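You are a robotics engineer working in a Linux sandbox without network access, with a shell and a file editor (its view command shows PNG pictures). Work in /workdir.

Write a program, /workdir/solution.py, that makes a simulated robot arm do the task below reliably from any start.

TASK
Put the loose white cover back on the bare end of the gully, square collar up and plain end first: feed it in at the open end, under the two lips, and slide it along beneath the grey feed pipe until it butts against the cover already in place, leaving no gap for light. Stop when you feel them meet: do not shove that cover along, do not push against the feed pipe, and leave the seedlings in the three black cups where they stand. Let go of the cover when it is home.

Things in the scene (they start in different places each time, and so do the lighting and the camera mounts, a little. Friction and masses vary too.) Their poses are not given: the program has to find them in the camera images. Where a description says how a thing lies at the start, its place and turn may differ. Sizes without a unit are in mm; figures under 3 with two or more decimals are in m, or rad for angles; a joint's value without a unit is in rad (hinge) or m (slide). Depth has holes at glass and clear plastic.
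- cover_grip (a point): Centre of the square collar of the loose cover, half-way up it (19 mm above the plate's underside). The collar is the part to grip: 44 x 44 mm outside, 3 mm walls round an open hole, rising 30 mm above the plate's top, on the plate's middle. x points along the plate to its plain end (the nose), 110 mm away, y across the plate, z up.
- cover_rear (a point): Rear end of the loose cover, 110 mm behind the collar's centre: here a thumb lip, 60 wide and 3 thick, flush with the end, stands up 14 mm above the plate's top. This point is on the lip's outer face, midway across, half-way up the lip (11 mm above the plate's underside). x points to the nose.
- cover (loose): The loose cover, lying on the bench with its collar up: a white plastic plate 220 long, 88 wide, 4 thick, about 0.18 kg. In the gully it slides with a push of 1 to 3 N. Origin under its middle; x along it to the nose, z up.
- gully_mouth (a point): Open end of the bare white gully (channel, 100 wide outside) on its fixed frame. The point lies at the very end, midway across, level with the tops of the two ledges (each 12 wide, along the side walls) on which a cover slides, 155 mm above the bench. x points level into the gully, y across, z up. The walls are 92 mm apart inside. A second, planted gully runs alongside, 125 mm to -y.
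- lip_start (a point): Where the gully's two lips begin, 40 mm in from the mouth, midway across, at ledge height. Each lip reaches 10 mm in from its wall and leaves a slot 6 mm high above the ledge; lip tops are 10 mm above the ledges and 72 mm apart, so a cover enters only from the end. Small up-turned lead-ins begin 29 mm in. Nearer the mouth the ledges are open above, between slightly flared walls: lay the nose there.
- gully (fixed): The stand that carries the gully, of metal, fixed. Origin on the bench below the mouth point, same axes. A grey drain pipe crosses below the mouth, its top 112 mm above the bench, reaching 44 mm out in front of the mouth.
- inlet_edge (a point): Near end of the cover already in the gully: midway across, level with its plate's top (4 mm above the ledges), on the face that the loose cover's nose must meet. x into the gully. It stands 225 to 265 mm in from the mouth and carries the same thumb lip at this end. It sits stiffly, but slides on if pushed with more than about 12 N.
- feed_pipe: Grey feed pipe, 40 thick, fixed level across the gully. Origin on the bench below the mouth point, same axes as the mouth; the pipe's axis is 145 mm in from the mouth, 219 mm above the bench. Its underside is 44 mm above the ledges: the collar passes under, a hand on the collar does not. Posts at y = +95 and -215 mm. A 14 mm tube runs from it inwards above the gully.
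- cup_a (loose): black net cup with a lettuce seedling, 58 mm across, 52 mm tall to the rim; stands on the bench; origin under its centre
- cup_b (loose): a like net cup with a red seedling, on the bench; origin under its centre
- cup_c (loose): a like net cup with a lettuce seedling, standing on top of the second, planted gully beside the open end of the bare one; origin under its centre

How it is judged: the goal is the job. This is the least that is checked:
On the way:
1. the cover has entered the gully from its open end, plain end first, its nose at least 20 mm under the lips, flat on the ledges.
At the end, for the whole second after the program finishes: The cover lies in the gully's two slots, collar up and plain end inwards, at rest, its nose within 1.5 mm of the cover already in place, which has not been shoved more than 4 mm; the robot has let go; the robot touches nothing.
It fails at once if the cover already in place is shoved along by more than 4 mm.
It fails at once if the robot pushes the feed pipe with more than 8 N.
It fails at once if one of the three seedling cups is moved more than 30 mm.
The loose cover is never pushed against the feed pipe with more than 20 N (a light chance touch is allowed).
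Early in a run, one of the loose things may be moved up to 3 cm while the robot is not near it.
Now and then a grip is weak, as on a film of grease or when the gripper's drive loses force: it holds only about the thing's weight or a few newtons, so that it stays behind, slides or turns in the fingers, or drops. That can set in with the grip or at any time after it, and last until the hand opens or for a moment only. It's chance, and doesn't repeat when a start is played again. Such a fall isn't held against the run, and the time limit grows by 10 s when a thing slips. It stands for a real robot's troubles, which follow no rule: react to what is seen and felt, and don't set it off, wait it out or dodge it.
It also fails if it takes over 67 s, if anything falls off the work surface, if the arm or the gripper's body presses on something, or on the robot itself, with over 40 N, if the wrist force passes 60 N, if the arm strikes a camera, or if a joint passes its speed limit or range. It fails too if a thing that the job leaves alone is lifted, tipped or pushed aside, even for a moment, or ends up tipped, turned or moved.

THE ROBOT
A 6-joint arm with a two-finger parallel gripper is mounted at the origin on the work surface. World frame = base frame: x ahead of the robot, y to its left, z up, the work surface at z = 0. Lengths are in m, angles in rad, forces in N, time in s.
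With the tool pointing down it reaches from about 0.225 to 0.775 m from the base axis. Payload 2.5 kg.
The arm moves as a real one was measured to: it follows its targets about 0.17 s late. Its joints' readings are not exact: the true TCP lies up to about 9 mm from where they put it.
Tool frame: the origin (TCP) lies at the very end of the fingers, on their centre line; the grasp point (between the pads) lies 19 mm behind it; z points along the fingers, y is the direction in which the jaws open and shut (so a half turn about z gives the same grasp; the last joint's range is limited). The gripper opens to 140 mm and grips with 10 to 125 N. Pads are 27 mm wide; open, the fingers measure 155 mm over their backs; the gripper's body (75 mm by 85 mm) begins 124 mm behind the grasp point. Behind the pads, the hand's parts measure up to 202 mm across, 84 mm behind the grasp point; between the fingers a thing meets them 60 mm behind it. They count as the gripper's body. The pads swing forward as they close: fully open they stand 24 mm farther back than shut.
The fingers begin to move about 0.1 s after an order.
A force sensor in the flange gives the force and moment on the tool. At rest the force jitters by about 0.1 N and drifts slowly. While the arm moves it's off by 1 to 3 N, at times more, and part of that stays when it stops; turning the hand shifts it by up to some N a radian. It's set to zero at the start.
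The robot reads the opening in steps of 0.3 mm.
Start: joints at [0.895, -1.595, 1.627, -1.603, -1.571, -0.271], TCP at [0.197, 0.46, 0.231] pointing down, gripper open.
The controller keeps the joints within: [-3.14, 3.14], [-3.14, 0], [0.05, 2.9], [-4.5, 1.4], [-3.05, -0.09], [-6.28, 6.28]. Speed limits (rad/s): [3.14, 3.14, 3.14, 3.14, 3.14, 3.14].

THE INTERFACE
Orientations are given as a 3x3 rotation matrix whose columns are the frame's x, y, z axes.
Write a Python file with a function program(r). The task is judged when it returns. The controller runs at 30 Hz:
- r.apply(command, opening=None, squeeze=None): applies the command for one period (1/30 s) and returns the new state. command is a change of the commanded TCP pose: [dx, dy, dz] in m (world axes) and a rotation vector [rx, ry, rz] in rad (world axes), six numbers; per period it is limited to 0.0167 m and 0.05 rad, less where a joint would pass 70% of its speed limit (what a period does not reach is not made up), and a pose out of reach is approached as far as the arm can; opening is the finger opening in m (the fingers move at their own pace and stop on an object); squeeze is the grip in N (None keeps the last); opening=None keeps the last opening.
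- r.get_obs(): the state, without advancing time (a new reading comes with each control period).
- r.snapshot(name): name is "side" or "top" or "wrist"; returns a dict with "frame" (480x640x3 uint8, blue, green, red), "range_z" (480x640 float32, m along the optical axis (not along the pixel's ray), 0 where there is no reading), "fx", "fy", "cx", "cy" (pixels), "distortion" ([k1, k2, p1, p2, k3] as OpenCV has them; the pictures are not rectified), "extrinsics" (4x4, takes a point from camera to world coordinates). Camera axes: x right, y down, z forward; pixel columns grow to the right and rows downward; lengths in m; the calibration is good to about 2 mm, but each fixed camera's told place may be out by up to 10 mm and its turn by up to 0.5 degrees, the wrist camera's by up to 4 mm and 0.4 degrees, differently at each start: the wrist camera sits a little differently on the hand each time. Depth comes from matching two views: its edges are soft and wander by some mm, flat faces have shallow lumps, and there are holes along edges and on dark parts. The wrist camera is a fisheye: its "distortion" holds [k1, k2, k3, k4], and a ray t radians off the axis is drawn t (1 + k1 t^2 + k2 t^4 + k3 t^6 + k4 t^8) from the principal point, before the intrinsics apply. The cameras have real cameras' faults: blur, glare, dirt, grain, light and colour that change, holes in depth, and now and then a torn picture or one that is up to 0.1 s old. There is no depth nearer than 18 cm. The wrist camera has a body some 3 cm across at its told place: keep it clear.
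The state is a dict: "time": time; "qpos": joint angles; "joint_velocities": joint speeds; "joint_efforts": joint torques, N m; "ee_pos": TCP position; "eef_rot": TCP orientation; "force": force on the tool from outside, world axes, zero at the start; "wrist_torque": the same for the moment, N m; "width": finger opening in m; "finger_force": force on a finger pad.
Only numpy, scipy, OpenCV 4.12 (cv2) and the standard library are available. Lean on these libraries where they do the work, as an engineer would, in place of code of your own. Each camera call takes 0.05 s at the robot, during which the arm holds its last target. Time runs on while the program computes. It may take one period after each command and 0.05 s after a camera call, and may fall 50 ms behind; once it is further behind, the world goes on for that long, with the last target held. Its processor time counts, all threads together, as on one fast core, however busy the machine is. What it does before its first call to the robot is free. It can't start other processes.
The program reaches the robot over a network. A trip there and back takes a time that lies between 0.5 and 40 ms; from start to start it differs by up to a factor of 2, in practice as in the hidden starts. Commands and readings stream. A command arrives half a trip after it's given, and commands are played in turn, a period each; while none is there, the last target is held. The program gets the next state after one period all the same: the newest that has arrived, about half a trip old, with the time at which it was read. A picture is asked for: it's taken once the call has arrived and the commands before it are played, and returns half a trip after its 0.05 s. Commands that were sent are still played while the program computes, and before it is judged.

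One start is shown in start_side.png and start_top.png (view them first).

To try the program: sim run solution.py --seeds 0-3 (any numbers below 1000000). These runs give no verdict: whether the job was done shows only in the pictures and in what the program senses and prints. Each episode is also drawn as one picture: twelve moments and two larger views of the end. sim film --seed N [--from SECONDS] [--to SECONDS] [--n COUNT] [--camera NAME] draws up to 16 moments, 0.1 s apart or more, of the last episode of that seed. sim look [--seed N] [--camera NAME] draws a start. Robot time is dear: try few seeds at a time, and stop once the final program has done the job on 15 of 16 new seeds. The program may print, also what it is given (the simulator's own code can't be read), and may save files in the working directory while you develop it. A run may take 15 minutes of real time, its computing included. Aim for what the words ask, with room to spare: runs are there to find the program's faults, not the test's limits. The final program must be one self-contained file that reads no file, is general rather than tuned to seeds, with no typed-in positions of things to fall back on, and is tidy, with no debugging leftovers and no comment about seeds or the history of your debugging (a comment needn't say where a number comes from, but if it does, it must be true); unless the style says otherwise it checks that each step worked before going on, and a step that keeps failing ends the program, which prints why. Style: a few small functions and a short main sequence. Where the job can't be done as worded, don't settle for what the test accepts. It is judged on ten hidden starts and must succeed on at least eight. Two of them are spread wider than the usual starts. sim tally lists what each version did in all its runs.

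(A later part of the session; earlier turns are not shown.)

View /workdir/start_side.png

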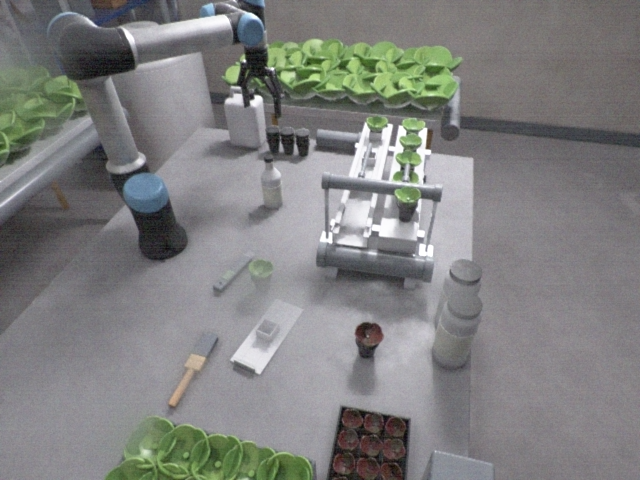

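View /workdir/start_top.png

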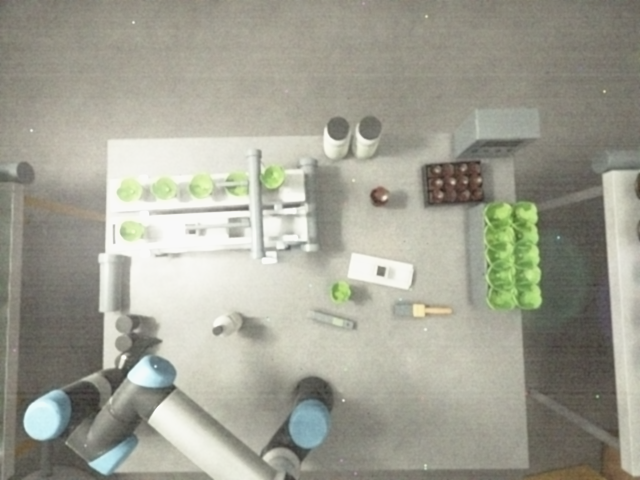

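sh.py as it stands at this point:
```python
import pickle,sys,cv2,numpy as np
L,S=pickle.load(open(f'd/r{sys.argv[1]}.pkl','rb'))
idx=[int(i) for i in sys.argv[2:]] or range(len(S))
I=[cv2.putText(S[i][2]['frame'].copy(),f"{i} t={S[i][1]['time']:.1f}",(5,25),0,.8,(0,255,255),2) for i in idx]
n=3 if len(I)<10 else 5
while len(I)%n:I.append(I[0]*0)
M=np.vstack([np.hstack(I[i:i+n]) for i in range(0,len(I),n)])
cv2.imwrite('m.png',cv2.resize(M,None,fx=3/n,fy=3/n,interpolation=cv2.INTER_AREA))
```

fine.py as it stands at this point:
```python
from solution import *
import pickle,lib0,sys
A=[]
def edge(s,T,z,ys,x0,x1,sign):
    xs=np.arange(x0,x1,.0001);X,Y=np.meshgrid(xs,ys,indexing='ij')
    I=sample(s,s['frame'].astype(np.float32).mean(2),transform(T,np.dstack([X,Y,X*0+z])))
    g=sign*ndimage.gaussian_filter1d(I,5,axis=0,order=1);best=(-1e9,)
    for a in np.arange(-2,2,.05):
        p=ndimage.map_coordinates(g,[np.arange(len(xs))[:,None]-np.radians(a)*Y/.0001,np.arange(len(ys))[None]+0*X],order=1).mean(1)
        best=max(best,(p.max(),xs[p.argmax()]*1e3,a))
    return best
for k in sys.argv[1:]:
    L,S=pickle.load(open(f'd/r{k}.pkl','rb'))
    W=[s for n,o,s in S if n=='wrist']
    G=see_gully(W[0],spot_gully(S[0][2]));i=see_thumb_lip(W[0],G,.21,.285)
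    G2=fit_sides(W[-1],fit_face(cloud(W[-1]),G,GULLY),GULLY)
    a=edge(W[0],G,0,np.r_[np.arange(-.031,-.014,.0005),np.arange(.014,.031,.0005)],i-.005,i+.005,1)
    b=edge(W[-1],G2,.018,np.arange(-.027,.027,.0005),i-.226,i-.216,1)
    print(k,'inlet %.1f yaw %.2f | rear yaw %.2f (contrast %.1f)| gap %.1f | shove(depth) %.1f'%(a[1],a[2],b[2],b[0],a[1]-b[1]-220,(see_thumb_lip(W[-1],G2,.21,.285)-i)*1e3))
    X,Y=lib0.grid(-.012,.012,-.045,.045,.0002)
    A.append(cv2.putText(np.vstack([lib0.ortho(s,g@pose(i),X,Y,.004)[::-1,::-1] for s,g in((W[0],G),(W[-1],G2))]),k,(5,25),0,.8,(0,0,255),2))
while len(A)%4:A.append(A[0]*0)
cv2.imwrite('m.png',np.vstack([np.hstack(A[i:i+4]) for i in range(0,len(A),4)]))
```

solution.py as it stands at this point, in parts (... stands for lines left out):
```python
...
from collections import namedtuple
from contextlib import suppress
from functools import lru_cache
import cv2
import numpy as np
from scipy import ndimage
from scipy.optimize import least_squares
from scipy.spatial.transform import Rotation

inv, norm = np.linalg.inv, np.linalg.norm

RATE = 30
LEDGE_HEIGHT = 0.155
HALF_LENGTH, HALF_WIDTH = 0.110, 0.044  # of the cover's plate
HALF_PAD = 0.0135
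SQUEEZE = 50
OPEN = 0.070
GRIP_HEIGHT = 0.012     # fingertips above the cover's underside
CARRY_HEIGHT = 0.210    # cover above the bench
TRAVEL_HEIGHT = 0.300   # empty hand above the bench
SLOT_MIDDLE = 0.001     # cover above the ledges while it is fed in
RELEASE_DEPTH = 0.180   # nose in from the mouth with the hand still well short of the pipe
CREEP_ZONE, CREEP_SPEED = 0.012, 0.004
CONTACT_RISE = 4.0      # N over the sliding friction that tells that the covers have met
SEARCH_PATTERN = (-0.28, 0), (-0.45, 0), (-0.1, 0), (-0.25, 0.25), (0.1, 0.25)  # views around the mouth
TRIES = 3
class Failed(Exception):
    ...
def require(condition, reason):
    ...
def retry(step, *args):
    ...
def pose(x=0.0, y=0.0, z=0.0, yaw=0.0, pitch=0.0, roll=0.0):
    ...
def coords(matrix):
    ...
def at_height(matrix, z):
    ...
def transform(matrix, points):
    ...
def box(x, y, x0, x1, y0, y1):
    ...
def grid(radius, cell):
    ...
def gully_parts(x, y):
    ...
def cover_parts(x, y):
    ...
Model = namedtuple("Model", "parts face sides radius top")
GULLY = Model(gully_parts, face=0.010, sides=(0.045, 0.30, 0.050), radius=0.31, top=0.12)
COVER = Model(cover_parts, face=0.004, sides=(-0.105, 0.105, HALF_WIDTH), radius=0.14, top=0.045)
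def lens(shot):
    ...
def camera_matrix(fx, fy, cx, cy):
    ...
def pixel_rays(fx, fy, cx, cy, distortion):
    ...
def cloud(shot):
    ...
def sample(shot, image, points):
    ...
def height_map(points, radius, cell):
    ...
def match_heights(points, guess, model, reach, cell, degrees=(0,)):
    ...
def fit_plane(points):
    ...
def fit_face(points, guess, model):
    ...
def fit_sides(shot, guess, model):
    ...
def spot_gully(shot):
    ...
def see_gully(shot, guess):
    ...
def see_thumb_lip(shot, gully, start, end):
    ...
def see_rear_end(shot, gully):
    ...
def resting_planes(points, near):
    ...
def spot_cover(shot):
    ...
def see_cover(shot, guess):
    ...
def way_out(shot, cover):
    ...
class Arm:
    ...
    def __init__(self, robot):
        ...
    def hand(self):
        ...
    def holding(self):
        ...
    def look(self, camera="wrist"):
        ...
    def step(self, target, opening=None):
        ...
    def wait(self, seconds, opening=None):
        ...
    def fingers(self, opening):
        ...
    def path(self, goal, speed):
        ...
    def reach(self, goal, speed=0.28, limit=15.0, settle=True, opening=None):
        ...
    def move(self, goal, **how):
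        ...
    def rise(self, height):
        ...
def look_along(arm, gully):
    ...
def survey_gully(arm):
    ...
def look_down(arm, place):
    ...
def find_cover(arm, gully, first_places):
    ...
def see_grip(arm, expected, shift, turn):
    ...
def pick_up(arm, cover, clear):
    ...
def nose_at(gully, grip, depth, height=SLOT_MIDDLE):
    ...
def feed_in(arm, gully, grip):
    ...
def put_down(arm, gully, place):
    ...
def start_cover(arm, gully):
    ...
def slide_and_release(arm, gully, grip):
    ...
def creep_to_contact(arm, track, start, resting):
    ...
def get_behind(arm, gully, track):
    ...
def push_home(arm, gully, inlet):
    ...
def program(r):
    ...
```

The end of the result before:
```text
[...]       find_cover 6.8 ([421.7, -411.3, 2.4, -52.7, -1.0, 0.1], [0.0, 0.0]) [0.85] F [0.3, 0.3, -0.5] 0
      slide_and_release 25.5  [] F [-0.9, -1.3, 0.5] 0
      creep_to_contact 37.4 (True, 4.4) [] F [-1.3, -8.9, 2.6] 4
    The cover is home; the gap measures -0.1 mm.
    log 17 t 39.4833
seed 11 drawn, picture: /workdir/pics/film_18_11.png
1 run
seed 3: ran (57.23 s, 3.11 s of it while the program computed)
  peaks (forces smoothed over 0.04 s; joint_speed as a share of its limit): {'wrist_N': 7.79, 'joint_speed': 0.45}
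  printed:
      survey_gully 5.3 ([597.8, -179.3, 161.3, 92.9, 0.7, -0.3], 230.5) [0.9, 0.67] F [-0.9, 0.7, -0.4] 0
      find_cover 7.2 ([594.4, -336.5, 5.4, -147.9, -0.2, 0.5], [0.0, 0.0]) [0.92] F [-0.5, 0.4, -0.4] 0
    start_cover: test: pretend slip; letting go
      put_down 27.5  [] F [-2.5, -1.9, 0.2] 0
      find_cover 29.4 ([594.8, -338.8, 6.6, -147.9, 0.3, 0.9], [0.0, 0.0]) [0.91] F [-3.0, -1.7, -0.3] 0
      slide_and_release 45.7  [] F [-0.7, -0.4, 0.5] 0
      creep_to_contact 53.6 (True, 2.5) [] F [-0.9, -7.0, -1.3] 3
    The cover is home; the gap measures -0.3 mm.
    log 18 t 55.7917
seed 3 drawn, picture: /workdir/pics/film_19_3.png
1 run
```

```bash
cd /workdir; cat solution.py wrap.py > dev.py; sim run dev.py --seeds 100-107 > o1.txt; grep -v "see_grip [0-9]" o1.txt; grep "see_grip" o1.txt | awk '{printf "%s/%s ", $5,$NF} END{print ""}'
```

```text
seed 100: ran (38.3 s, 1.93 s of it while the program computed)
  peaks (forces smoothed over 0.04 s; joint_speed as a share of its limit): {'wrist_N': 7.28, 'joint_speed': 0.5}
  printed:
      survey_gully 5.3 ([589.9, -135.2, 160.4, 81.9, 0.2, -0.6], 266.4) [0.9, 0.68] F [0.5, 0.7, 0.2] 0
      find_cover 7.3 ([561.4, -290.6, 5.8, -34.7, -0.7, -0.3], [0.0, -4.0]) [0.88] F [0.9, 0.5, -0.1] 0
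      slide_and_release 25.3  [] F [0.5, -0.1, 1.0] 0
      creep_to_contact 34.9 (True, 5.3) [] F [0.5, -7.7, -0.5] 4
    The cover is home; the gap measures -3.1 mm.
    log 21 t 36.9167
seed 101: ran (34.84 s, 1.88 s of it while the program computed)
  peaks (forces smoothed over 0.04 s; joint_speed as a share of its limit): {'wrist_N': 8.8, 'joint_speed': 0.38}
  printed:
      survey_gully 4.7 ([602.4, 39.9, 160.3, 93.3, 0.5, -0.6], 238.2) [0.91, 0.66] F [-1.6, -0.7, 0.5] 0
      find_cover 6.8 ([421.4, -371.8, 4.9, 28.9, -0.1, -0.9], [0.0, 0.0]) [0.91] F [-1.6, -0.4, -0.1] 0
      slide_and_release 22.8  [] F [-0.6, -1.6, 0.2] 0
      creep_to_contact 31.3 (True, 3.9) [] F [-1.7, -8.4, -0.9] 3
    The cover is home; the gap measures 0.1 mm.
    log 19 t 33.4583
seed 102: ran (36.88 s, 2.0 s of it while the program computed)
  peaks (forces smoothed over 0.04 s; joint_speed as a share of its limit): {'wrist_N': 6.94, 'joint_speed': 0.47}
  printed:
      survey_gully 4.5 ([445.2, 11.5, 153.2, 82.5, 0.3, -0.7], 234.9) [0.87, 0.67] F [0.1, -0.0, 0.3] 0
      find_cover 6.7 ([541.2, -423.3, 0.2, -75.4, -0.8, 0.2], [0.0, 0.0]) [0.79] F [0.1, 0.1, -0.1] 0
      slide_and_release 26.3  [] F [-0.7, 0.5, 0.5] 0
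      creep_to_contact 33.3 (True, -1.6) [] F [-2.1, -7.5, -0.8] 4
    The cover is home; the gap measures 0.7 mm.
    log 20 t 35.5083
seed 103: ran (40.04 s, 1.89 s of it while the program computed)
  peaks (forces smoothed over 0.04 s; joint_speed as a share of its limit): {'wrist_N': 9.82, 'joint_speed': 0.45}
  printed:
      survey_gully 4.9 ([572.2, -61.8, 159.1, 98.4, 0.7, -0.6], 260.8) [0.91, 0.65] F [-0.0, 1.3, -0.1] 0
      find_cover 6.9 ([368.7, -423.6, 3.6, -87.9, -0.8, 0.5], [0.0, 0.0]) [0.8] F [-0.2, 1.2, -0.2] 0
      slide_and_release 27.6  [] F [-1.4, 1.9, -0.4] 0
      creep_to_contact 36.6 (True, 3.7) [] F [0.4, -5.9, -0.7] 4
    The cover is home; the gap measures -1.1 mm.
    log 22 t 38.675
seed 104: ran (33.67 s, 2.03 s of it while the program computed)
  peaks (forces smoothed over 0.04 s; joint_speed as a share of its limit): {'wrist_N': 6.51, 'joint_speed': 0.43}
  printed:
      survey_gully 4.8 ([538.0, -11.9, 159.7, 83.8, 0.3, -0.8], 242.4) [0.93, 0.68] F [-0.3, 0.9, 0.3] 0
      find_cover 6.9 ([601.3, -310.5, 5.9, 56.3, 0.1, -0.9], [0.0, 0.0]) [0.89] F [-0.2, 1.1, 0.0] 0
      slide_and_release 21.9  [] F [1.3, 0.4, 0.8] 0
      creep_to_contact 30.2 (True, 2.7) [] F [-1.3, -6.5, -0.8] 3
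    The cover is home; the gap measures -1.2 mm.
    log 23 t 32.2917
seed 105: ran (39.51 s, 2.66 s of it while the program computed)
  peaks (forces smoothed over 0.04 s; joint_speed as a share of its limit): {'wrist_N': 9.66, 'joint_speed': 0.45}
  printed:
      survey_gully 4.5 ([492.6, 32.9, 159.1, 91.7, 0.1, -0.6], 242.1) [0.9, 0.63] F [-1.5, -0.2, 0.1] 0
      find_cover 8.5 ([503.0, -115.0, 4.5, -119.6, -0.1, 0.4], [0.0, 48.0]) [0.57, 0.93] F [-1.4, -0.1, -0.5] 0
      slide_and_release 28.2  [] F [-2.0, -1.1, -0.5] 0
      creep_to_contact 36.0 (True, 0.7) [] F [-0.9, -7.3, -1.0] 3
    The cover is home; the gap measures -0.2 mm.
    log 26 t 38.1333
seed 106: ran (39.33 s, 1.98 s of it while the program computed)
  peaks (forces smoothed over 0.04 s; joint_speed as a share of its limit): {'wrist_N': 7.99, 'joint_speed': 0.48}
  printed:
      survey_gully 4.7 ([520.5, -13.2, 159.0, 90.4, 0.3, -0.3], 266.5) [0.9, 0.67] F [-1.5, -0.6, 0.2] 0
      find_cover 6.8 ([545.9, -258.8, 3.1, -94.2, -0.6, 0.0], [0.0, 0.0]) [0.89] F [-1.3, 0.5, 0.3] 0
      slide_and_release 27.5  [] F [-1.5, -0.4, 0.6] 0
      creep_to_contact 35.9 (True, 0.7) [] F [-1.0, -7.9, -0.2] 4
    The cover is home; the gap measures 1.0 mm.
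    log 24 t 37.95
seed 107: ran (35.66 s, 2.03 s of it while the program computed)
  peaks (forces smoothed over 0.04 s; joint_speed as a share of its limit): {'wrist_N': 7.43, 'joint_speed': 0.47}
  printed:
      survey_gully 4.7 ([492.9, -17.2, 158.3, 96.2, 0.4, -0.3], 247.5) [0.89, 0.68] F [1.1, 1.7, -0.0] 0
      find_cover 6.8 ([443.7, -352.8, 5.3, -4.1, -0.2, -0.4], [0.0, 0.0]) [0.91] F [1.3, 2.2, 0.2] 0
      slide_and_release 24.3  [] F [1.7, 1.9, 0.0] 0
      creep_to_contact 32.2 (True, 0.5) [] F [2.8, -6.5, -0.8] 4
    The cover is home; the gap measures -1.5 mm.
    log 25 t 34.2917
seed 100 drawn, picture: /workdir/pics/film_27_100.png
seed 101 drawn, picture: /workdir/pics/film_27_101.png
seed 102 drawn, picture: /workdir/pics/film_27_102.png
seed 103 drawn, picture: /workdir/pics/film_27_103.png
seed 104 drawn, picture: /workdir/pics/film_27_104.png
seed 105 drawn, picture: /workdir/pics/film_27_105.png
seed 106 drawn, picture: /workdir/pics/film_27_106.png
seed 107 drawn, picture: /workdir/pics/film_27_107.png
8 run
-12.5,/51 -12.5,/51 -12.5,/51 -12.5,/51 -12.5,/51 -12.5,/51 -12.2,/51 -12.2,/50 -12.2,/50 -12.2,/50 -12.2,/50 -12.2,/50 -11.9,/52 -12.0,/51 -11.9,/51 -11.9,/51 -11.9,/51 -11.9,/51 -12.4,/50 -12.5,/50 -12.4,/50 -12.5,/50 -12.5,/50 -12.5,/50 -12.4,/52 -12.3,/36 -12.3,/35 -12.3,/35 -12.3,/35 -12.3,/35 -12.5,/50 -12.5,/50 -12.5,/50 -12.5,/50 -12.5,/50 -12.5,/50 -12.1,/51 -12.0,/51 -12.1,/51 -12.0,/51 -12.1,/51 -12.1,/51 -12.6,/51 -12.6,/51 -12.6,/51 -12.6,/51 -12.6,/51 -12.6,/51
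```

```bash
cd /workdir; python3 sh.py 26 0 4 5 6 7 8; cp m.png m2.png; python3 fine.py 19 20 21 22 23 24 25 26
```

View /workdir/m2.png

View /workdir/m.png

```text
19 inlet 237.7 yaw -0.20 | rear yaw 0.00 (contrast 5.0)| gap -0.0 | shove(depth) 0.1
20 inlet 233.4 yaw 0.00 | rear yaw 0.65 (contrast 3.1)| gap 1.2 | shove(depth) -0.9
21 inlet 266.6 yaw 0.00 | rear yaw 0.00 (contrast 4.1)| gap -0.7 | shove(depth) -0.7
22 inlet 260.0 yaw -0.20 | rear yaw 0.45 (contrast 1.8)| gap -0.3 | shove(depth) -0.6
23 inlet 241.4 yaw -0.20 | rear yaw 0.00 (contrast 4.2)| gap -0.3 | shove(depth) -1.2
24 inlet 265.5 yaw 0.00 | rear yaw 0.00 (contrast 6.3)| gap 0.8 | shove(depth) -0.5
25 inlet 246.2 yaw 0.00 | rear yaw 0.00 (contrast 3.0)| gap -1.1 | shove(depth) -1.1
26 inlet 241.4 yaw 0.00 | rear yaw 0.00 (contrast 5.7)| gap -0.5 | shove(depth) -0.0
```

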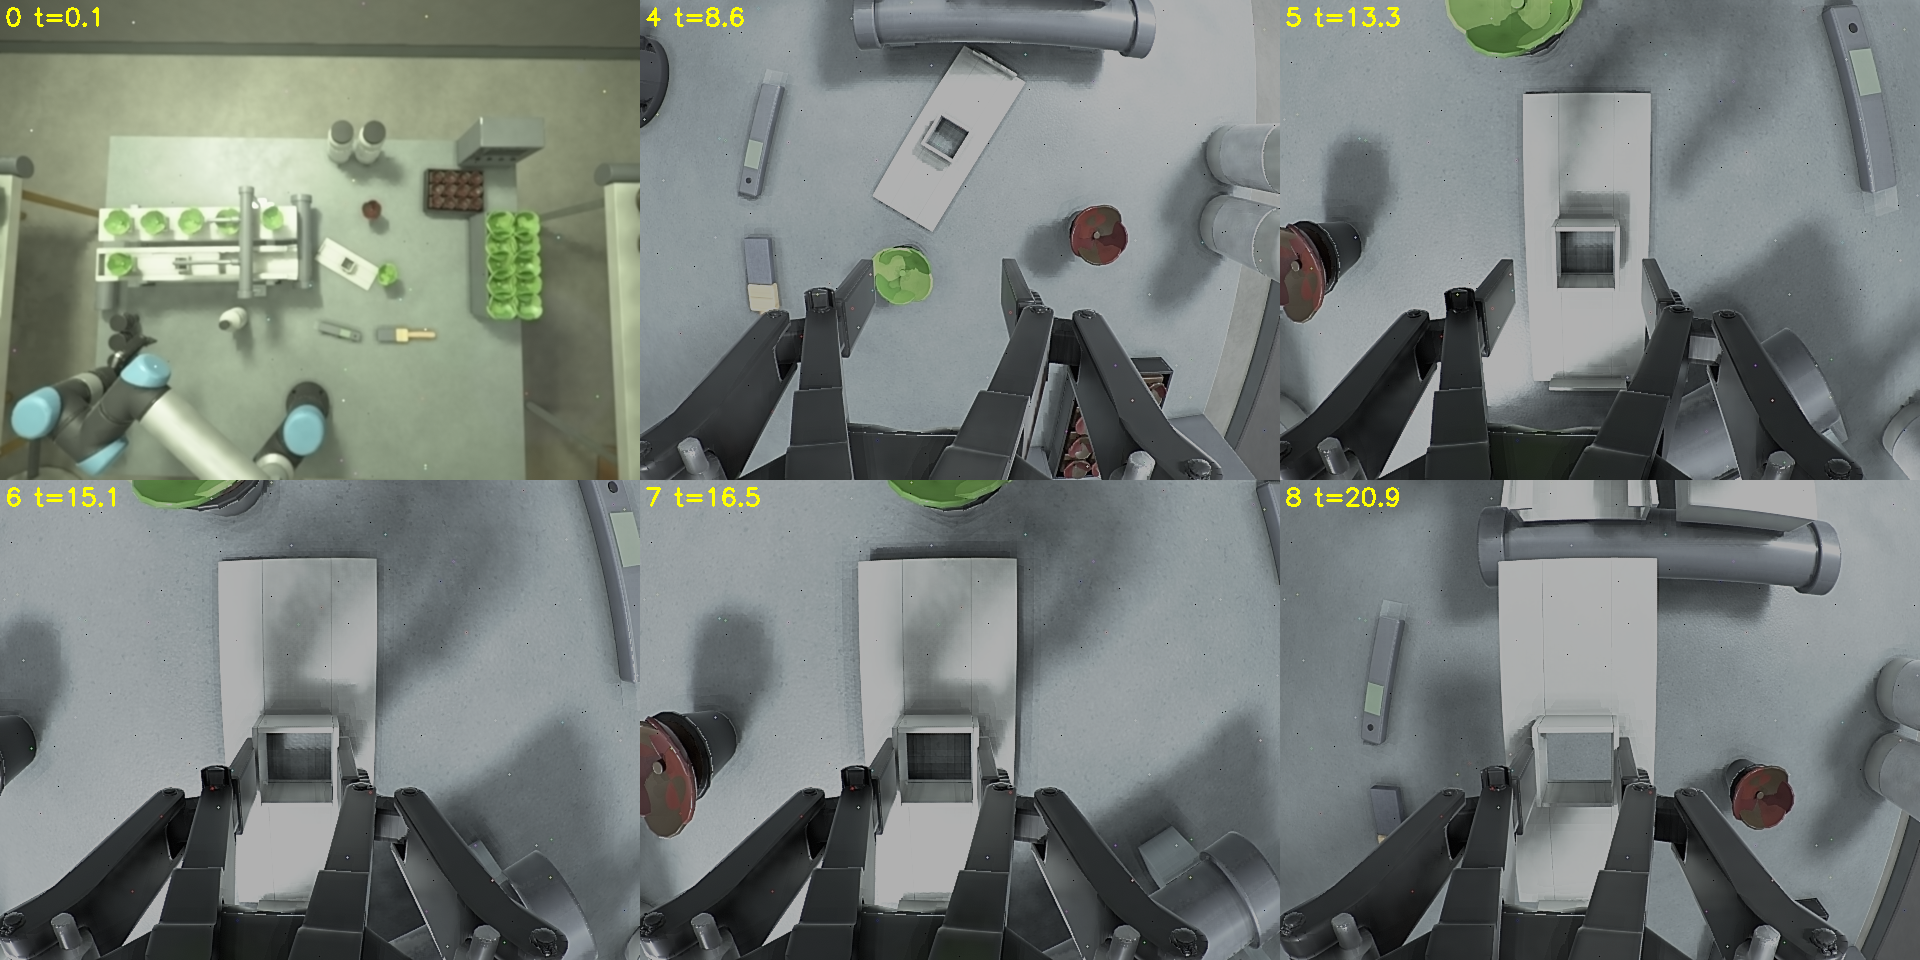

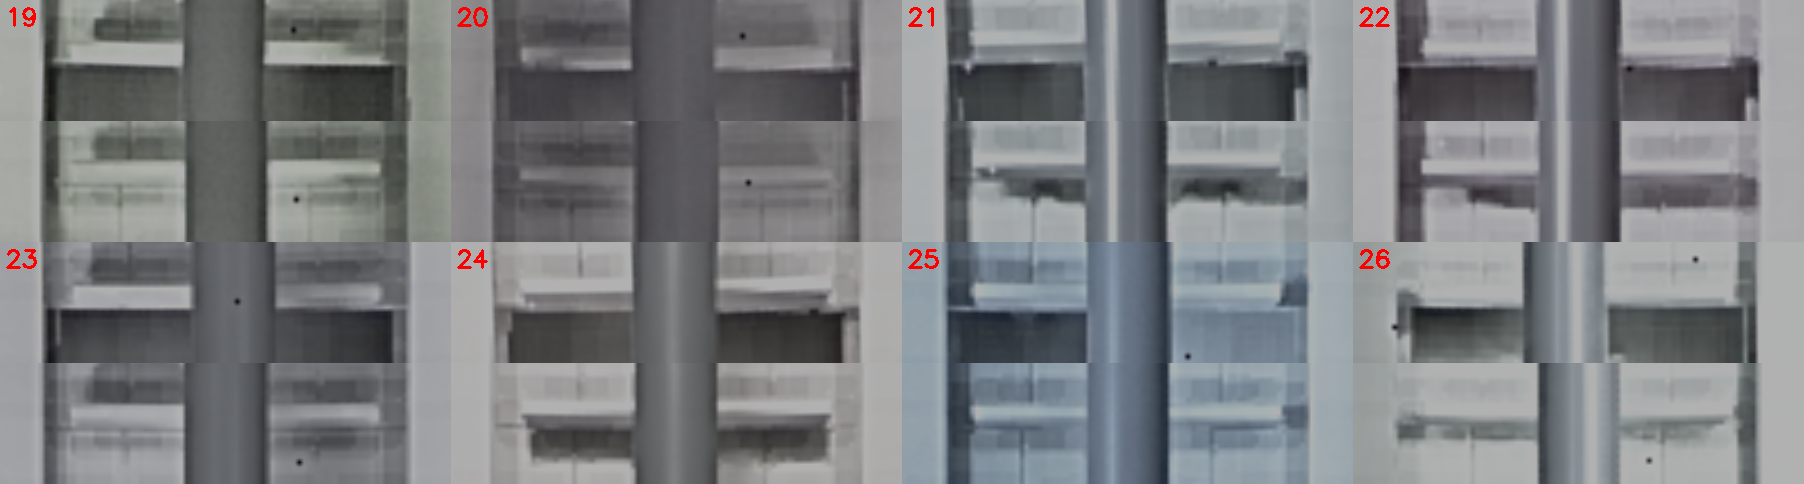

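```bash
cd /workdir; sed -n '/finding things/,$p' solution.py; wc -l solution.py; awk 'length>120' solution.py
```

```bash
cd /workdir; sim run solution.py --seeds 108-115
```

```text
# ---------------------------------------------------------------- finding things

def spot_gully(shot):
    """Rough pose of the gully in the top camera's picture."""
    below = pose(*shot["extrinsics"][:2, 3], LEDGE_HEIGHT)
    gully, score = match_heights(cloud(shot), below, GULLY, 0.45, 0.008, range(0, 360, 4))
    require(score > 0.4, "the top camera does not show the gully")
    return gully


def see_gully(shot, guess):
    points = cloud(shot)
    gully, score = match_heights(points, guess, GULLY, 0.03, 0.002, range(-5, 6))
    require(score > 0.4, "the wrist camera does not show the gully")
    return fit_face(points, fit_sides(shot, fit_face(points, gully, GULLY), GULLY), GULLY)


def see_thumb_lip(shot, gully, start, end):
    """How far in from the mouth the outer face of a cover's thumb lip stands, between start and end."""
    x, y, z = transform(inv(gully), cloud(shot)).T
    lip = box(x, abs(y), start, end, 0.016, 0.028) & (z > 0.009) & (z < 0.022)
    require(lip.sum() > 15, "a cover's thumb lip is not in sight")
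    return np.median(x[lip]) - 0.0015


def see_rear_end(shot, gully):
    """How far in from the mouth the rear end of the cover in the slots is; negative while it sticks out."""
    x, y, z = transform(inv(gully), cloud(shot)).T
    counts, edges = np.histogram(x[box(y, z, -0.028, 0.028, -0.012, 0.022)], np.arange(-0.2, 0.07, 0.002))
    require((counts > 60).any(), "the cover is not to be seen in the gully")
    return edges[np.argmax(counts > 60)]


def resting_planes(points, near):
    """Where the cover may lie, as (plane, how far to search, score needed): the bench, then raised flat patches."""
    origin, radius, cell = pose(*near[:2, 3]), 0.3, 0.004
    heights = height_map(transform(inv(origin), points), radius, cell)
    cells = np.dstack([*grid(radius, cell), heights])
    local = transform(inv(origin), points[::7])
    bench = fit_plane(local[(abs(local[:, 2]) < 0.025) & (norm(local, axis=1) < radius)])
    yield origin @ bench @ pose(*-bench[:2, 3]), radius, 0.33
    bumps = abs(heights - ndimage.convolve(heights, np.full((3, 3), 1 / 9)))
    patches, _ = ndimage.label(ndimage.binary_opening((bumps < 0.0008) & (heights > bench[2, 3] + 0.006)))
    sizes = np.bincount(patches.ravel())[1:]
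    for patch in np.argsort(-sizes)[:min(4, (sizes > 100).sum())]:
        yield origin @ fit_plane(cells[patches == patch + 1]) @ pose(z=-COVER.face), 0.09, 0.5


def spot_cover(shot):
    """Rough pose and score of the cover lying collar up below the wrist camera; (None, 0) if it is not there."""
    points = cloud(shot)
    for plane, reach, needed in resting_planes(points, shot["extrinsics"]):
        cover, score = match_heights(points, plane, COVER, reach, 0.003, range(0, 360, 5))
        if score > needed:
            return cover, score
    return None, 0


def see_cover(shot, guess):
    """Pose of the cover from depth alone, given a close guess."""
    points = cloud(shot)
    cover, score = match_heights(points, fit_face(points, guess, COVER), COVER, 0.04, 0.001)
    require(score > 0.2, "the cover is not where it was expected")
    return fit_face(points, cover, COVER)


def way_out(shot, cover):
    """Least shift of the lying cover that takes it out from under any overhang to a free place."""
    points = cloud(shot)
    points = points[norm(points - shot["extrinsics"][:3, 3], axis=1) > 0.27]  # not the fingers
    cell, radius = 0.004, 0.2
    (x, y), heights = grid(radius, cell), height_map(transform(inv(cover), points), radius, cell)
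    itself = box(abs(x), abs(y), 0, HALF_LENGTH + 0.01, 0, HALF_WIDTH + 0.01)
    things = ndimage.binary_opening(heights > np.where(itself, COVER.top, 0.006))
    blocked = ndimage.maximum_filter(things, [2 * round(half / cell) + 3 for half in (HALF_LENGTH, HALF_WIDTH)])
    best = (np.hypot(x, y) + 0.09 * blocked).argmin()
    return pose(x.flat[best], y.flat[best])


# ---------------------------------------------------------------- the robot

class Arm:
    """The robot, driven by absolute hand poses."""

    def __init__(self, robot):
        self.robot, self.state = robot, robot.get_obs()
        self.target = self.hand
        self.start_yaw = coords(self.hand)[3]

    @property
    def hand(self):
        matrix = pose(*self.state["ee_pos"])
        matrix[:3, :3] = self.state["eef_rot"] @ np.diag([1, -1, -1])
        return matrix

    @property
    def holding(self):
        """Whether the fingers stand about as far apart as the collar is wide."""
        return 0.036 < self.state["width"] < 0.052

    def look(self, camera="wrist"):
        return self.robot.snapshot(camera)

    def step(self, target, opening=None):
        """One control period; returns the force on the hand."""
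        turn = Rotation.from_matrix(target[:3, :3] @ self.target[:3, :3].T).as_rotvec()
        self.state = self.robot.apply(np.r_[target[:3, 3] - self.target[:3, 3], turn], opening, SQUEEZE)
        self.target = target
        return self.state["force"]

    def wait(self, seconds, opening=None):
        for _ in range(round(seconds * RATE)):
            self.step(self.target, opening)
        if norm((self.target - self.hand)[:3, 3]) > 0.004:  # the controller dropped part of a move
            self.target = self.hand

    def fingers(self, opening):
        """Order an opening and wait until the fingers stand still."""
        self.wait(0.3, opening)
        for _ in range(15):
            width = self.state["width"]
            self.wait(0.1)
            if abs(self.state["width"] - width) < 0.001:
                break

    def path(self, goal, speed):
        """Smooth straight path that keeps the hand within half a turn of its start."""
        start, end = coords(self.target), coords(goal)
        for place in start, end:
            place[3] = np.unwrap([self.start_yaw, place[3]])[1]
        distance, angle = norm((end - start)[:3]), norm((end - start)[3:])
        seconds = max(distance / speed, angle / 0.92, 1.8 * np.sqrt(distance))
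        phases = np.linspace(0, np.pi, int(seconds * RATE) + 2)
        return [pose(*start + (end - start) * (1 - np.cos(phase)) / 2) for phase in phases]

    def reach(self, goal, speed=0.28, limit=15.0, settle=True, opening=None):
        """Move to the goal, or back off and return False if the force changes by more than the limit."""
        path, resting, carrying = self.path(goal, speed), self.state["force"], self.holding
        for index, target in enumerate(path + path[-1:] * (9 if settle else 0)):
            if norm(self.step(target, opening) - resting) > limit:
                for earlier in path[:index][::-1][:10]:
                    self.step(earlier)
                self.wait(0.4)
                return False
            if carrying and not self.holding:
                self.wait(0.4)
                raise Failed("the cover slipped out of the fingers")
        if settle:
            self.wait(0.1)
        return True

    def move(self, goal, **how):
        require(self.reach(goal, **how), "the hand met resistance")

    def rise(self, height):
        if self.target[2, 3] < height:
            self.move(at_height(self.target, height), limit=30, settle=False)


# ---------------------------------------------------------------- the job

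def look_along(arm, gully):
    """Wrist picture from above the feed pipe, showing the gully from its mouth to the other cover."""
    arm.rise(TRAVEL_HEIGHT)
    arm.move(gully @ pose(0.12, 0.016, 0.165), opening=0.14)
    return arm.look()


def survey_gully(arm):
    """The gully's pose, and how far in from its mouth the cover in place begins."""
    rough = spot_gully(arm.look("top"))
    overview = look_along(arm, rough)
    from_above = see_gully(overview, rough)
    inlet = see_thumb_lip(overview, from_above, 0.21, 0.285)
    arm.move(from_above @ pose(-0.04, 0, 0.05), opening=OPEN)
    shot = arm.look()
    gully = fit_sides(shot, fit_face(cloud(shot), from_above, GULLY), GULLY)
    change = coords(inv(from_above) @ gully)
    require(norm(change[:3]) < 0.005 and norm(change[3:]) < 0.02, "two views of the gully disagree")
    return gully, inlet


def look_down(arm, place):
    """Wrist picture of a place on the bench, or of as near to it as the arm can reach."""
    view = pose(*place[:2, 3], TRAVEL_HEIGHT, coords(arm.target)[3]) @ pose(-0.085)
    view[:2, 3] *= np.clip(norm(view[:2, 3]), 0.3, 0.72) / norm(view[:2, 3])
    arm.move(view, opening=OPEN)
    return arm.look()


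def find_cover(arm, gully, first_places):
    """Search the bench, looking closer at a partly seen cover; returns its pose and its way out."""
    arm.rise(TRAVEL_HEIGHT - 0.05)
    for place in first_places + [gully @ pose(*offset) for offset in SEARCH_PATTERN]:
        for good_enough in 0.7, 0.5:
            shot = look_down(arm, place)
            place, score = spot_cover(shot)
            if place is None:
                break
            if score > good_enough:
                cover = fit_sides(shot, fit_face(cloud(shot), place, COVER), COVER)
                return cover, way_out(shot, cover)
    raise Failed("the cover is nowhere to be seen lying collar up")


def see_grip(arm, expected, shift, turn):
    """Pose of the cover in the hand; fails if two pictures show it farther than this from the expected one."""
    require(arm.holding, "the collar is not between the fingers")
    for _ in range(2):
        shot = arm.look()
        grip = inv(arm.hand) @ fit_sides(shot, see_cover(shot, arm.hand @ expected), COVER)
        slip = coords(inv(expected) @ grip)
        if norm(slip[:3]) < shift and norm(slip[3:]) < turn:
            return grip
    raise Failed("the cover has slipped in the fingers")


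def pick_up(arm, cover, clear):
    """Grip the collar and raise the cover a little, to the pose clear; returns its pose in the hand."""
    require(cover[2, 2] > 0.7, "the cover lies too steeply to be gripped")
    arm.move(cover @ pose(z=0.22), settle=False)
    arm.move(cover @ pose(z=0.07))
    shot = arm.look()
    cover = fit_sides(shot, see_cover(shot, cover), COVER)
    arm.move(cover @ pose(z=GRIP_HEIGHT), speed=0.07, limit=10)
    arm.fingers(0)
    grip = see_grip(arm, pose(z=-GRIP_HEIGHT), 0.012, 0.1)
    arm.move(arm.target @ pose(z=0.004), settle=False)
    arm.move(arm.target @ clear @ pose(z=0.008), speed=0.08)
    return see_grip(arm, grip, 0.004, 0.04)


def nose_at(gully, grip, depth, height=SLOT_MIDDLE):
    """Hand pose that holds the cover in line with the gully, its nose this far in from the mouth."""
    return gully @ pose(depth - HALF_LENGTH, 0, height) @ inv(grip)


def feed_in(arm, gully, grip):
    """Carry the cover to the mouth, lay its nose on the ledges and feed it under the lips."""
    arm.move(at_height(arm.target, CARRY_HEIGHT + GRIP_HEIGHT), speed=0.2, settle=False)
    arm.move(nose_at(gully, grip, -0.05, CARRY_HEIGHT - LEDGE_HEIGHT))
    grip = see_grip(arm, grip, 0.005, 0.05)
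    arm.move(nose_at(gully, grip, 0.016, 0.02), speed=0.12, settle=False)
    arm.move(nose_at(gully, grip, 0.016), speed=0.035, limit=10)
    see_grip(arm, grip, 0.006, 0.05)
    for depth, allowed_lag in (0.045, 0.014), (0.072, 0.028):
        arm.move(nose_at(gully, grip, depth), speed=0.04, limit=12)
        see_grip(arm, grip, allowed_lag, 0.1)
    return grip


def put_down(arm, gully, place):
    """Draw a held cover back from the mouth, lower it to just above a place, and let go."""
    with suppress(Failed):
        if arm.holding and norm((arm.target - place)[:2, 3]) > 0.02:
            back = min(0, -0.16 - (inv(gully) @ arm.target)[0, 3])
            arm.reach(pose(*back * gully[:3, 0]) @ arm.target, speed=0.1, settle=False)
            arm.rise(CARRY_HEIGHT)
            arm.move(at_height(place, CARRY_HEIGHT), settle=False)
        if arm.holding and (arm.target[2, 3] < place[2, 3] + 0.07 or arm.reach(place @ pose(z=0.07), settle=False)):
            arm.reach(place @ pose(z=GRIP_HEIGHT + 0.003), speed=0.05, limit=7)
    arm.fingers(OPEN)


def start_cover(arm, gully):
    """Fetch the cover and get its nose under the lips, gripping it anew after a slip or a jam."""
    last_held = []
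    for _ in range(TRIES):
        cover, clear = find_cover(arm, gully, last_held)
        try:
            return feed_in(arm, gully, pick_up(arm, cover, clear))
        except Failed as reason:
            print(f"start_cover: {reason}; letting go")
            put_down(arm, gully, cover @ clear)
            last_held = [arm.hand]
    raise Failed("the cover could not be brought under the lips")


def slide_and_release(arm, gully, grip):
    """Slide the cover on as far as the hand may go, and let go. The lips hold it if it stops sooner."""
    with suppress(Failed):
        arm.reach(nose_at(gully, grip, RELEASE_DEPTH), speed=0.07)
    arm.fingers(0.056)
    require(arm.state["width"] > 0.05, "the fingers did not open")
    arm.rise(gully[2, 3] + 0.065)


def creep_to_contact(arm, track, start, resting):
    """Push slowly until the force climbs above the sliding friction, then ease off."""
    pushes = []
    for x in np.arange(start, start + 2 * CREEP_ZONE, CREEP_SPEED / RATE):
        pushes.append((resting - arm.step(track @ pose(x))) @ track[:3, 0])
        if min(pushes[-2:]) > np.clip(np.median(pushes), 1.5, 4.5) + CONTACT_RISE:
            arm.step(track @ pose(x - 0.002))
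            return True
    return False


def get_behind(arm, gully, track):
    """Put the shut fingers behind the thumb lip; returns how far below the track they are, for a sagging cover."""
    arm.rise(gully[2, 3] + 0.065)
    arm.move(gully @ pose(-0.07, 0, 0.1), opening=OPEN)
    rear = see_rear_end(arm.look(), gully)
    dip = 0.003 * -rear / (2 * HALF_LENGTH + rear) if rear < -HALF_LENGTH else 0
    behind = track @ pose(rear - HALF_PAD - CREEP_ZONE, 0, -dip)
    arm.move(behind @ pose(z=0.05), speed=0.1, settle=False, opening=0)
    arm.move(behind, speed=0.07, limit=8)
    return dip


def push_home(arm, gully, inlet):
    """Push the cover until it is felt to meet the other one; returns the gap that the camera then sees."""
    track = gully @ pose(pitch=-0.01)  # rises a little: the cover binds if the fingers drag its end down
    dip = get_behind(arm, gully, track)
    creep_from = inlet - 2 * HALF_LENGTH - HALF_PAD - CREEP_ZONE
    stops = ([arm.target @ pose(0.05, 0, dip)] if dip else []) + [track @ pose(creep_from)]
    resting = arm.state["force"]
    met = (all(arm.reach(stop, speed=0.04, limit=12, settle=False) for stop in stops)
           and creep_to_contact(arm, track, creep_from, resting))
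    arm.move(arm.target @ pose(-0.012), limit=20, settle=False)
    require(met, "the covers were not felt to meet")
    shot = look_along(arm, gully)
    gap = see_thumb_lip(shot, gully, 0.21, 0.285) - see_thumb_lip(shot, gully, -0.03, 0.07) - 2 * HALF_LENGTH
    require(gap < 0.003, f"a gap of {1000 * gap:.0f} mm is left")
    return gap


def program(r):
    arm = Arm(r)
    try:
        gully, inlet = retry(survey_gully, arm)
        grip = start_cover(arm, gully)
        slide_and_release(arm, gully, grip)
        gap = retry(push_home, arm, gully, inlet)
        print(f"The cover is home; the gap measures {1000 * gap:.1f} mm.")
    except Failed as reason:
        print(f"Stopped: {reason}.")
545 solution.py
```

```text
seed 108: ran (37.85 s, 1.33 s of it while the program computed)
  peaks (forces smoothed over 0.04 s; joint_speed as a share of its limit): {'wrist_N': 7.95, 'joint_speed': 0.49}
  printed:
    The cover is home; the gap measures 1.2 mm.
seed 109: ran (32.55 s, 1.36 s of it while the program computed)
  peaks (forces smoothed over 0.04 s; joint_speed as a share of its limit): {'wrist_N': 7.98, 'joint_speed': 0.45}
  printed:
    The cover is home; the gap measures 0.3 mm.
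seed 110: ran (35.14 s, 1.34 s of it while the program computed)
  peaks (forces smoothed over 0.04 s; joint_speed as a share of its limit): {'wrist_N': 7.57, 'joint_speed': 0.59}
  printed:
    The cover is home; the gap measures 0.5 mm.
seed 111: ran (40.03 s, 2.02 s of it while the program computed)
  peaks (forces smoothed over 0.04 s; joint_speed as a share of its limit): {'wrist_N': 10.35, 'joint_speed': 0.48}
  printed:
    The cover is home; the gap measures 0.5 mm.
seed 112: ran (36.64 s, 1.37 s of it while the program computed)
  peaks (forces smoothed over 0.04 s; joint_speed as a share of its limit): {'wrist_N': 8.75, 'joint_speed': 0.44}
  printed:
    The cover is home; the gap measures -1.4 mm.
seed 113: ran (45.15 s, 2.24 s of it while the program computed)
  peaks (forces smoothed over 0.04 s; joint_speed as a share of its limit): {'wrist_N': 46.68, 'joint_speed': 0.4}
  printed:
    start_cover: the cover has slipped in the fingers; letting go
    The cover is home; the gap measures -1.1 mm.
seed 114: ran (33.28 s, 1.4 s of it while the program computed)
  peaks (forces smoothed over 0.04 s; joint_speed as a share of its limit): {'wrist_N': 7.38, 'joint_speed': 0.49}
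  printed:
    The cover is home; the gap measures -1.4 mm.
seed 115: ran (32.33 s, 1.34 s of it while the program computed)
  peaks (forces smoothed over 0.04 s; joint_speed as a share of its limit): {'wrist_N': 7.16, 'joint_speed': 0.45}
  printed:
    The cover is home; the gap measures -0.1 mm.
seed 108 drawn, picture: /workdir/pics/film_35_108.png
seed 109 drawn, picture: /workdir/pics/film_35_109.png
seed 110 drawn, picture: /workdir/pics/film_35_110.png
seed 111 drawn, picture: /workdir/pics/film_35_111.png
seed 112 drawn, picture: /workdir/pics/film_35_112.png
seed 113 drawn, picture: /workdir/pics/film_35_113.png
seed 114 drawn, picture: /workdir/pics/film_35_114.png
seed 115 drawn, picture: /workdir/pics/film_35_115.png
8 run
```

```bash
cd /workdir; sim film --seed 113 --from 11 --to 23 --n 16 --camera wrist; sim film --seed 113 --from 11 --to 23 --n 16 --camera side; ls -t pics | head -3
```

View /workdir/pics/film_35_113.png

```text
picture: /workdir/pics/part_1_113.png
picture: /workdir/pics/part_2_113.png
part_2_113.png
part_1_113.png
film_35_115.png
```

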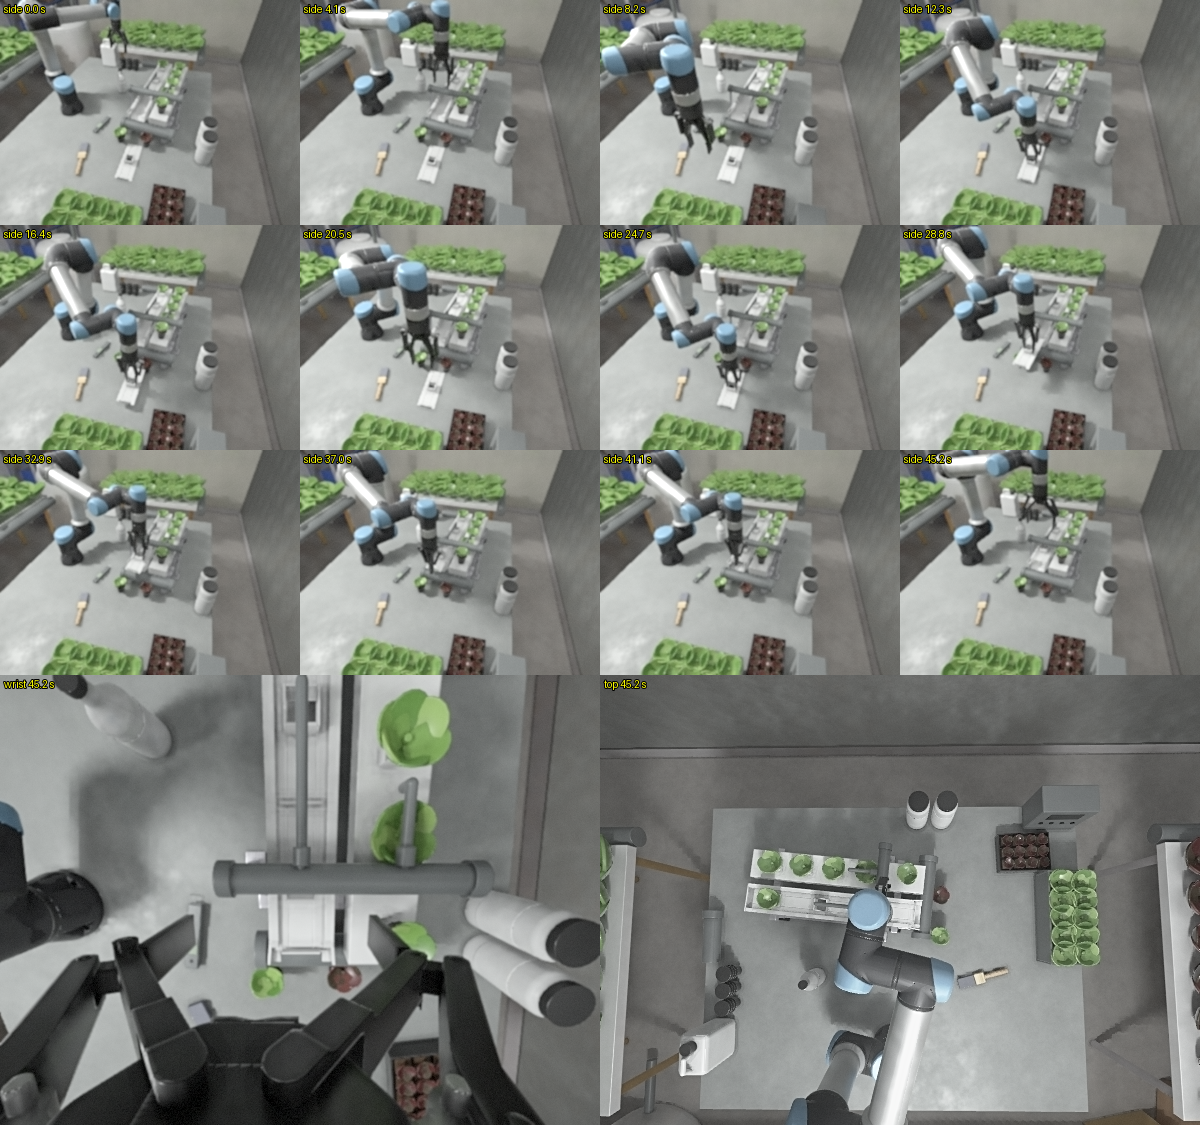

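View /workdir/pics/part_1_113.png

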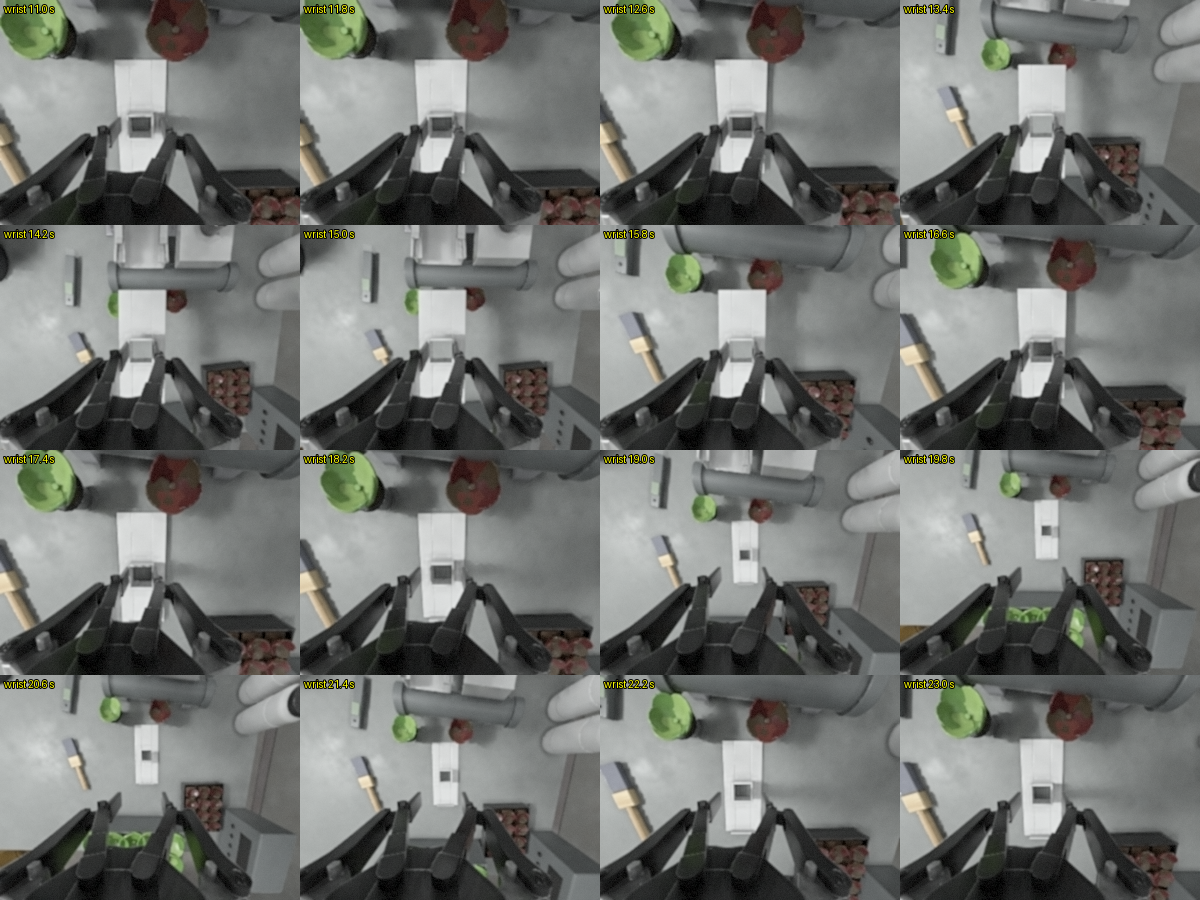

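```bash
cd /workdir; python3 - <<'E'
s=open('solution.py').read()
a=s.index("def put_down");b=s.index("def start_cover")
s=s[:a]+'''def slipped_grip(arm):
    """Pose of the cover in the hand after a slip; as low as it can hang if the camera cannot tell."""
    try:
        return inv(arm.hand) @ see_cover(arm.look(), arm.hand @ pose(z=-(GRIP_HEIGHT + COLLAR_TOP) / 2))
    except Failed:
        return pose(z=-COLLAR_TOP)


def put_down(arm, gully, place):
    """Draw the held cover back from the mouth and lower it to just above a place."""
    landing = place @ pose(z=0.004) @ inv(slipped_grip(arm))
    if norm((arm.target - landing)[:3, 3]) > 0.06:
        back = min(0, -0.16 - (inv(gully) @ arm.target)[0, 3])
        arm.reach(pose(*back * gully[:3, 0]) @ arm.target, speed=0.1, settle=False)
        arm.rise(CARRY_HEIGHT + COLLAR_TOP)
        arm.move(at_height(landing, CARRY_HEIGHT + COLLAR_TOP), settle=False)
        arm.move(pose(z=0.03) @ landing, speed=0.2, settle=False)
    arm.reach(landing, speed=0.03, limit=7)


'''+s[b:]
def rep(a,b):
    global s
    assert s.count(a)==1,a
    s=s.replace(a,b)
rep('''            put_down(arm, gully, cover @ clear)
            last_held = [arm.hand]
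''','''        if arm.holding:
            with suppress(Failed):
                put_down(arm, gully, cover @ clear)
        arm.fingers(OPEN)
        last_held = [arm.hand]
''')
rep("HALF_PAD =","COLLAR_TOP = 0.034\nHALF_PAD =")
rep("raise the cover a little, to the pose clear;","raise the cover a little, shifting it by clear;")
open('solution.py','w').write(s)
E
(cat solution.py wrap.py; cat <<'E'
_n=[0];_sg=see_grip;GRIP_HEIGHT=0.025
def see_grip(arm,*a):
    global GRIP_HEIGHT
    v=_sg(arm,*a);_n[0]+=1
    if _n[0]==3: GRIP_HEIGHT=0.012; raise Failed('test: hangs low')
    return v
E
) > fd.py; sim run fd.py --seeds 113 | grep -v "see_grip [0-9]"
```

```text
seed 113: ran (49.7 s, 4.14 s of it while the program computed)
  peaks (forces smoothed over 0.04 s; joint_speed as a share of its limit): {'wrist_N': 8.4, 'joint_speed': 0.4}
  printed:
      survey_gully 5.0 ([498.9, -110.7, 158.5, 83.8, 0.2, -0.9], 243.9) [0.93, 0.68] F [-1.2, 0.4, 0.5] 0
      find_cover 7.1 ([530.9, -320.4, 4.4, 89.9, 0.7, -0.9], [0.0, 0.0]) [0.75] F [-1.3, 0.5, 0.4] 0
    start_cover: the cover slipped out of the fingers; letting go
      find_cover 16.3 ([484.1, -308.8, 4.1, 89.5, 0.7, -1.1], [-28.0, 0.0]) [0.84] F [-1.6, 0.7, -0.2] 0
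    start_cover: test: hangs low; letting go
      put_down 21.8  [0.48] F [-1.8, -1.9, 2.6] 50
      find_cover 24.1 ([484.7, -310.5, 4.2, 89.4, 0.5, -0.8], [-20.0, -8.0]) [0.83] F [-1.7, 0.9, 0.6] 0
      slide_and_release 39.0  [] F [-0.8, -0.4, 1.4] 0
      creep_to_contact 46.1 (True, -1.7) [] F [-3.1, -7.3, -0.6] 4
    The cover is home; the gap measures -0.1 mm.
    log 27 t 48.275
seed 113 drawn, picture: /workdir/pics/film_36_113.png
1 run
```

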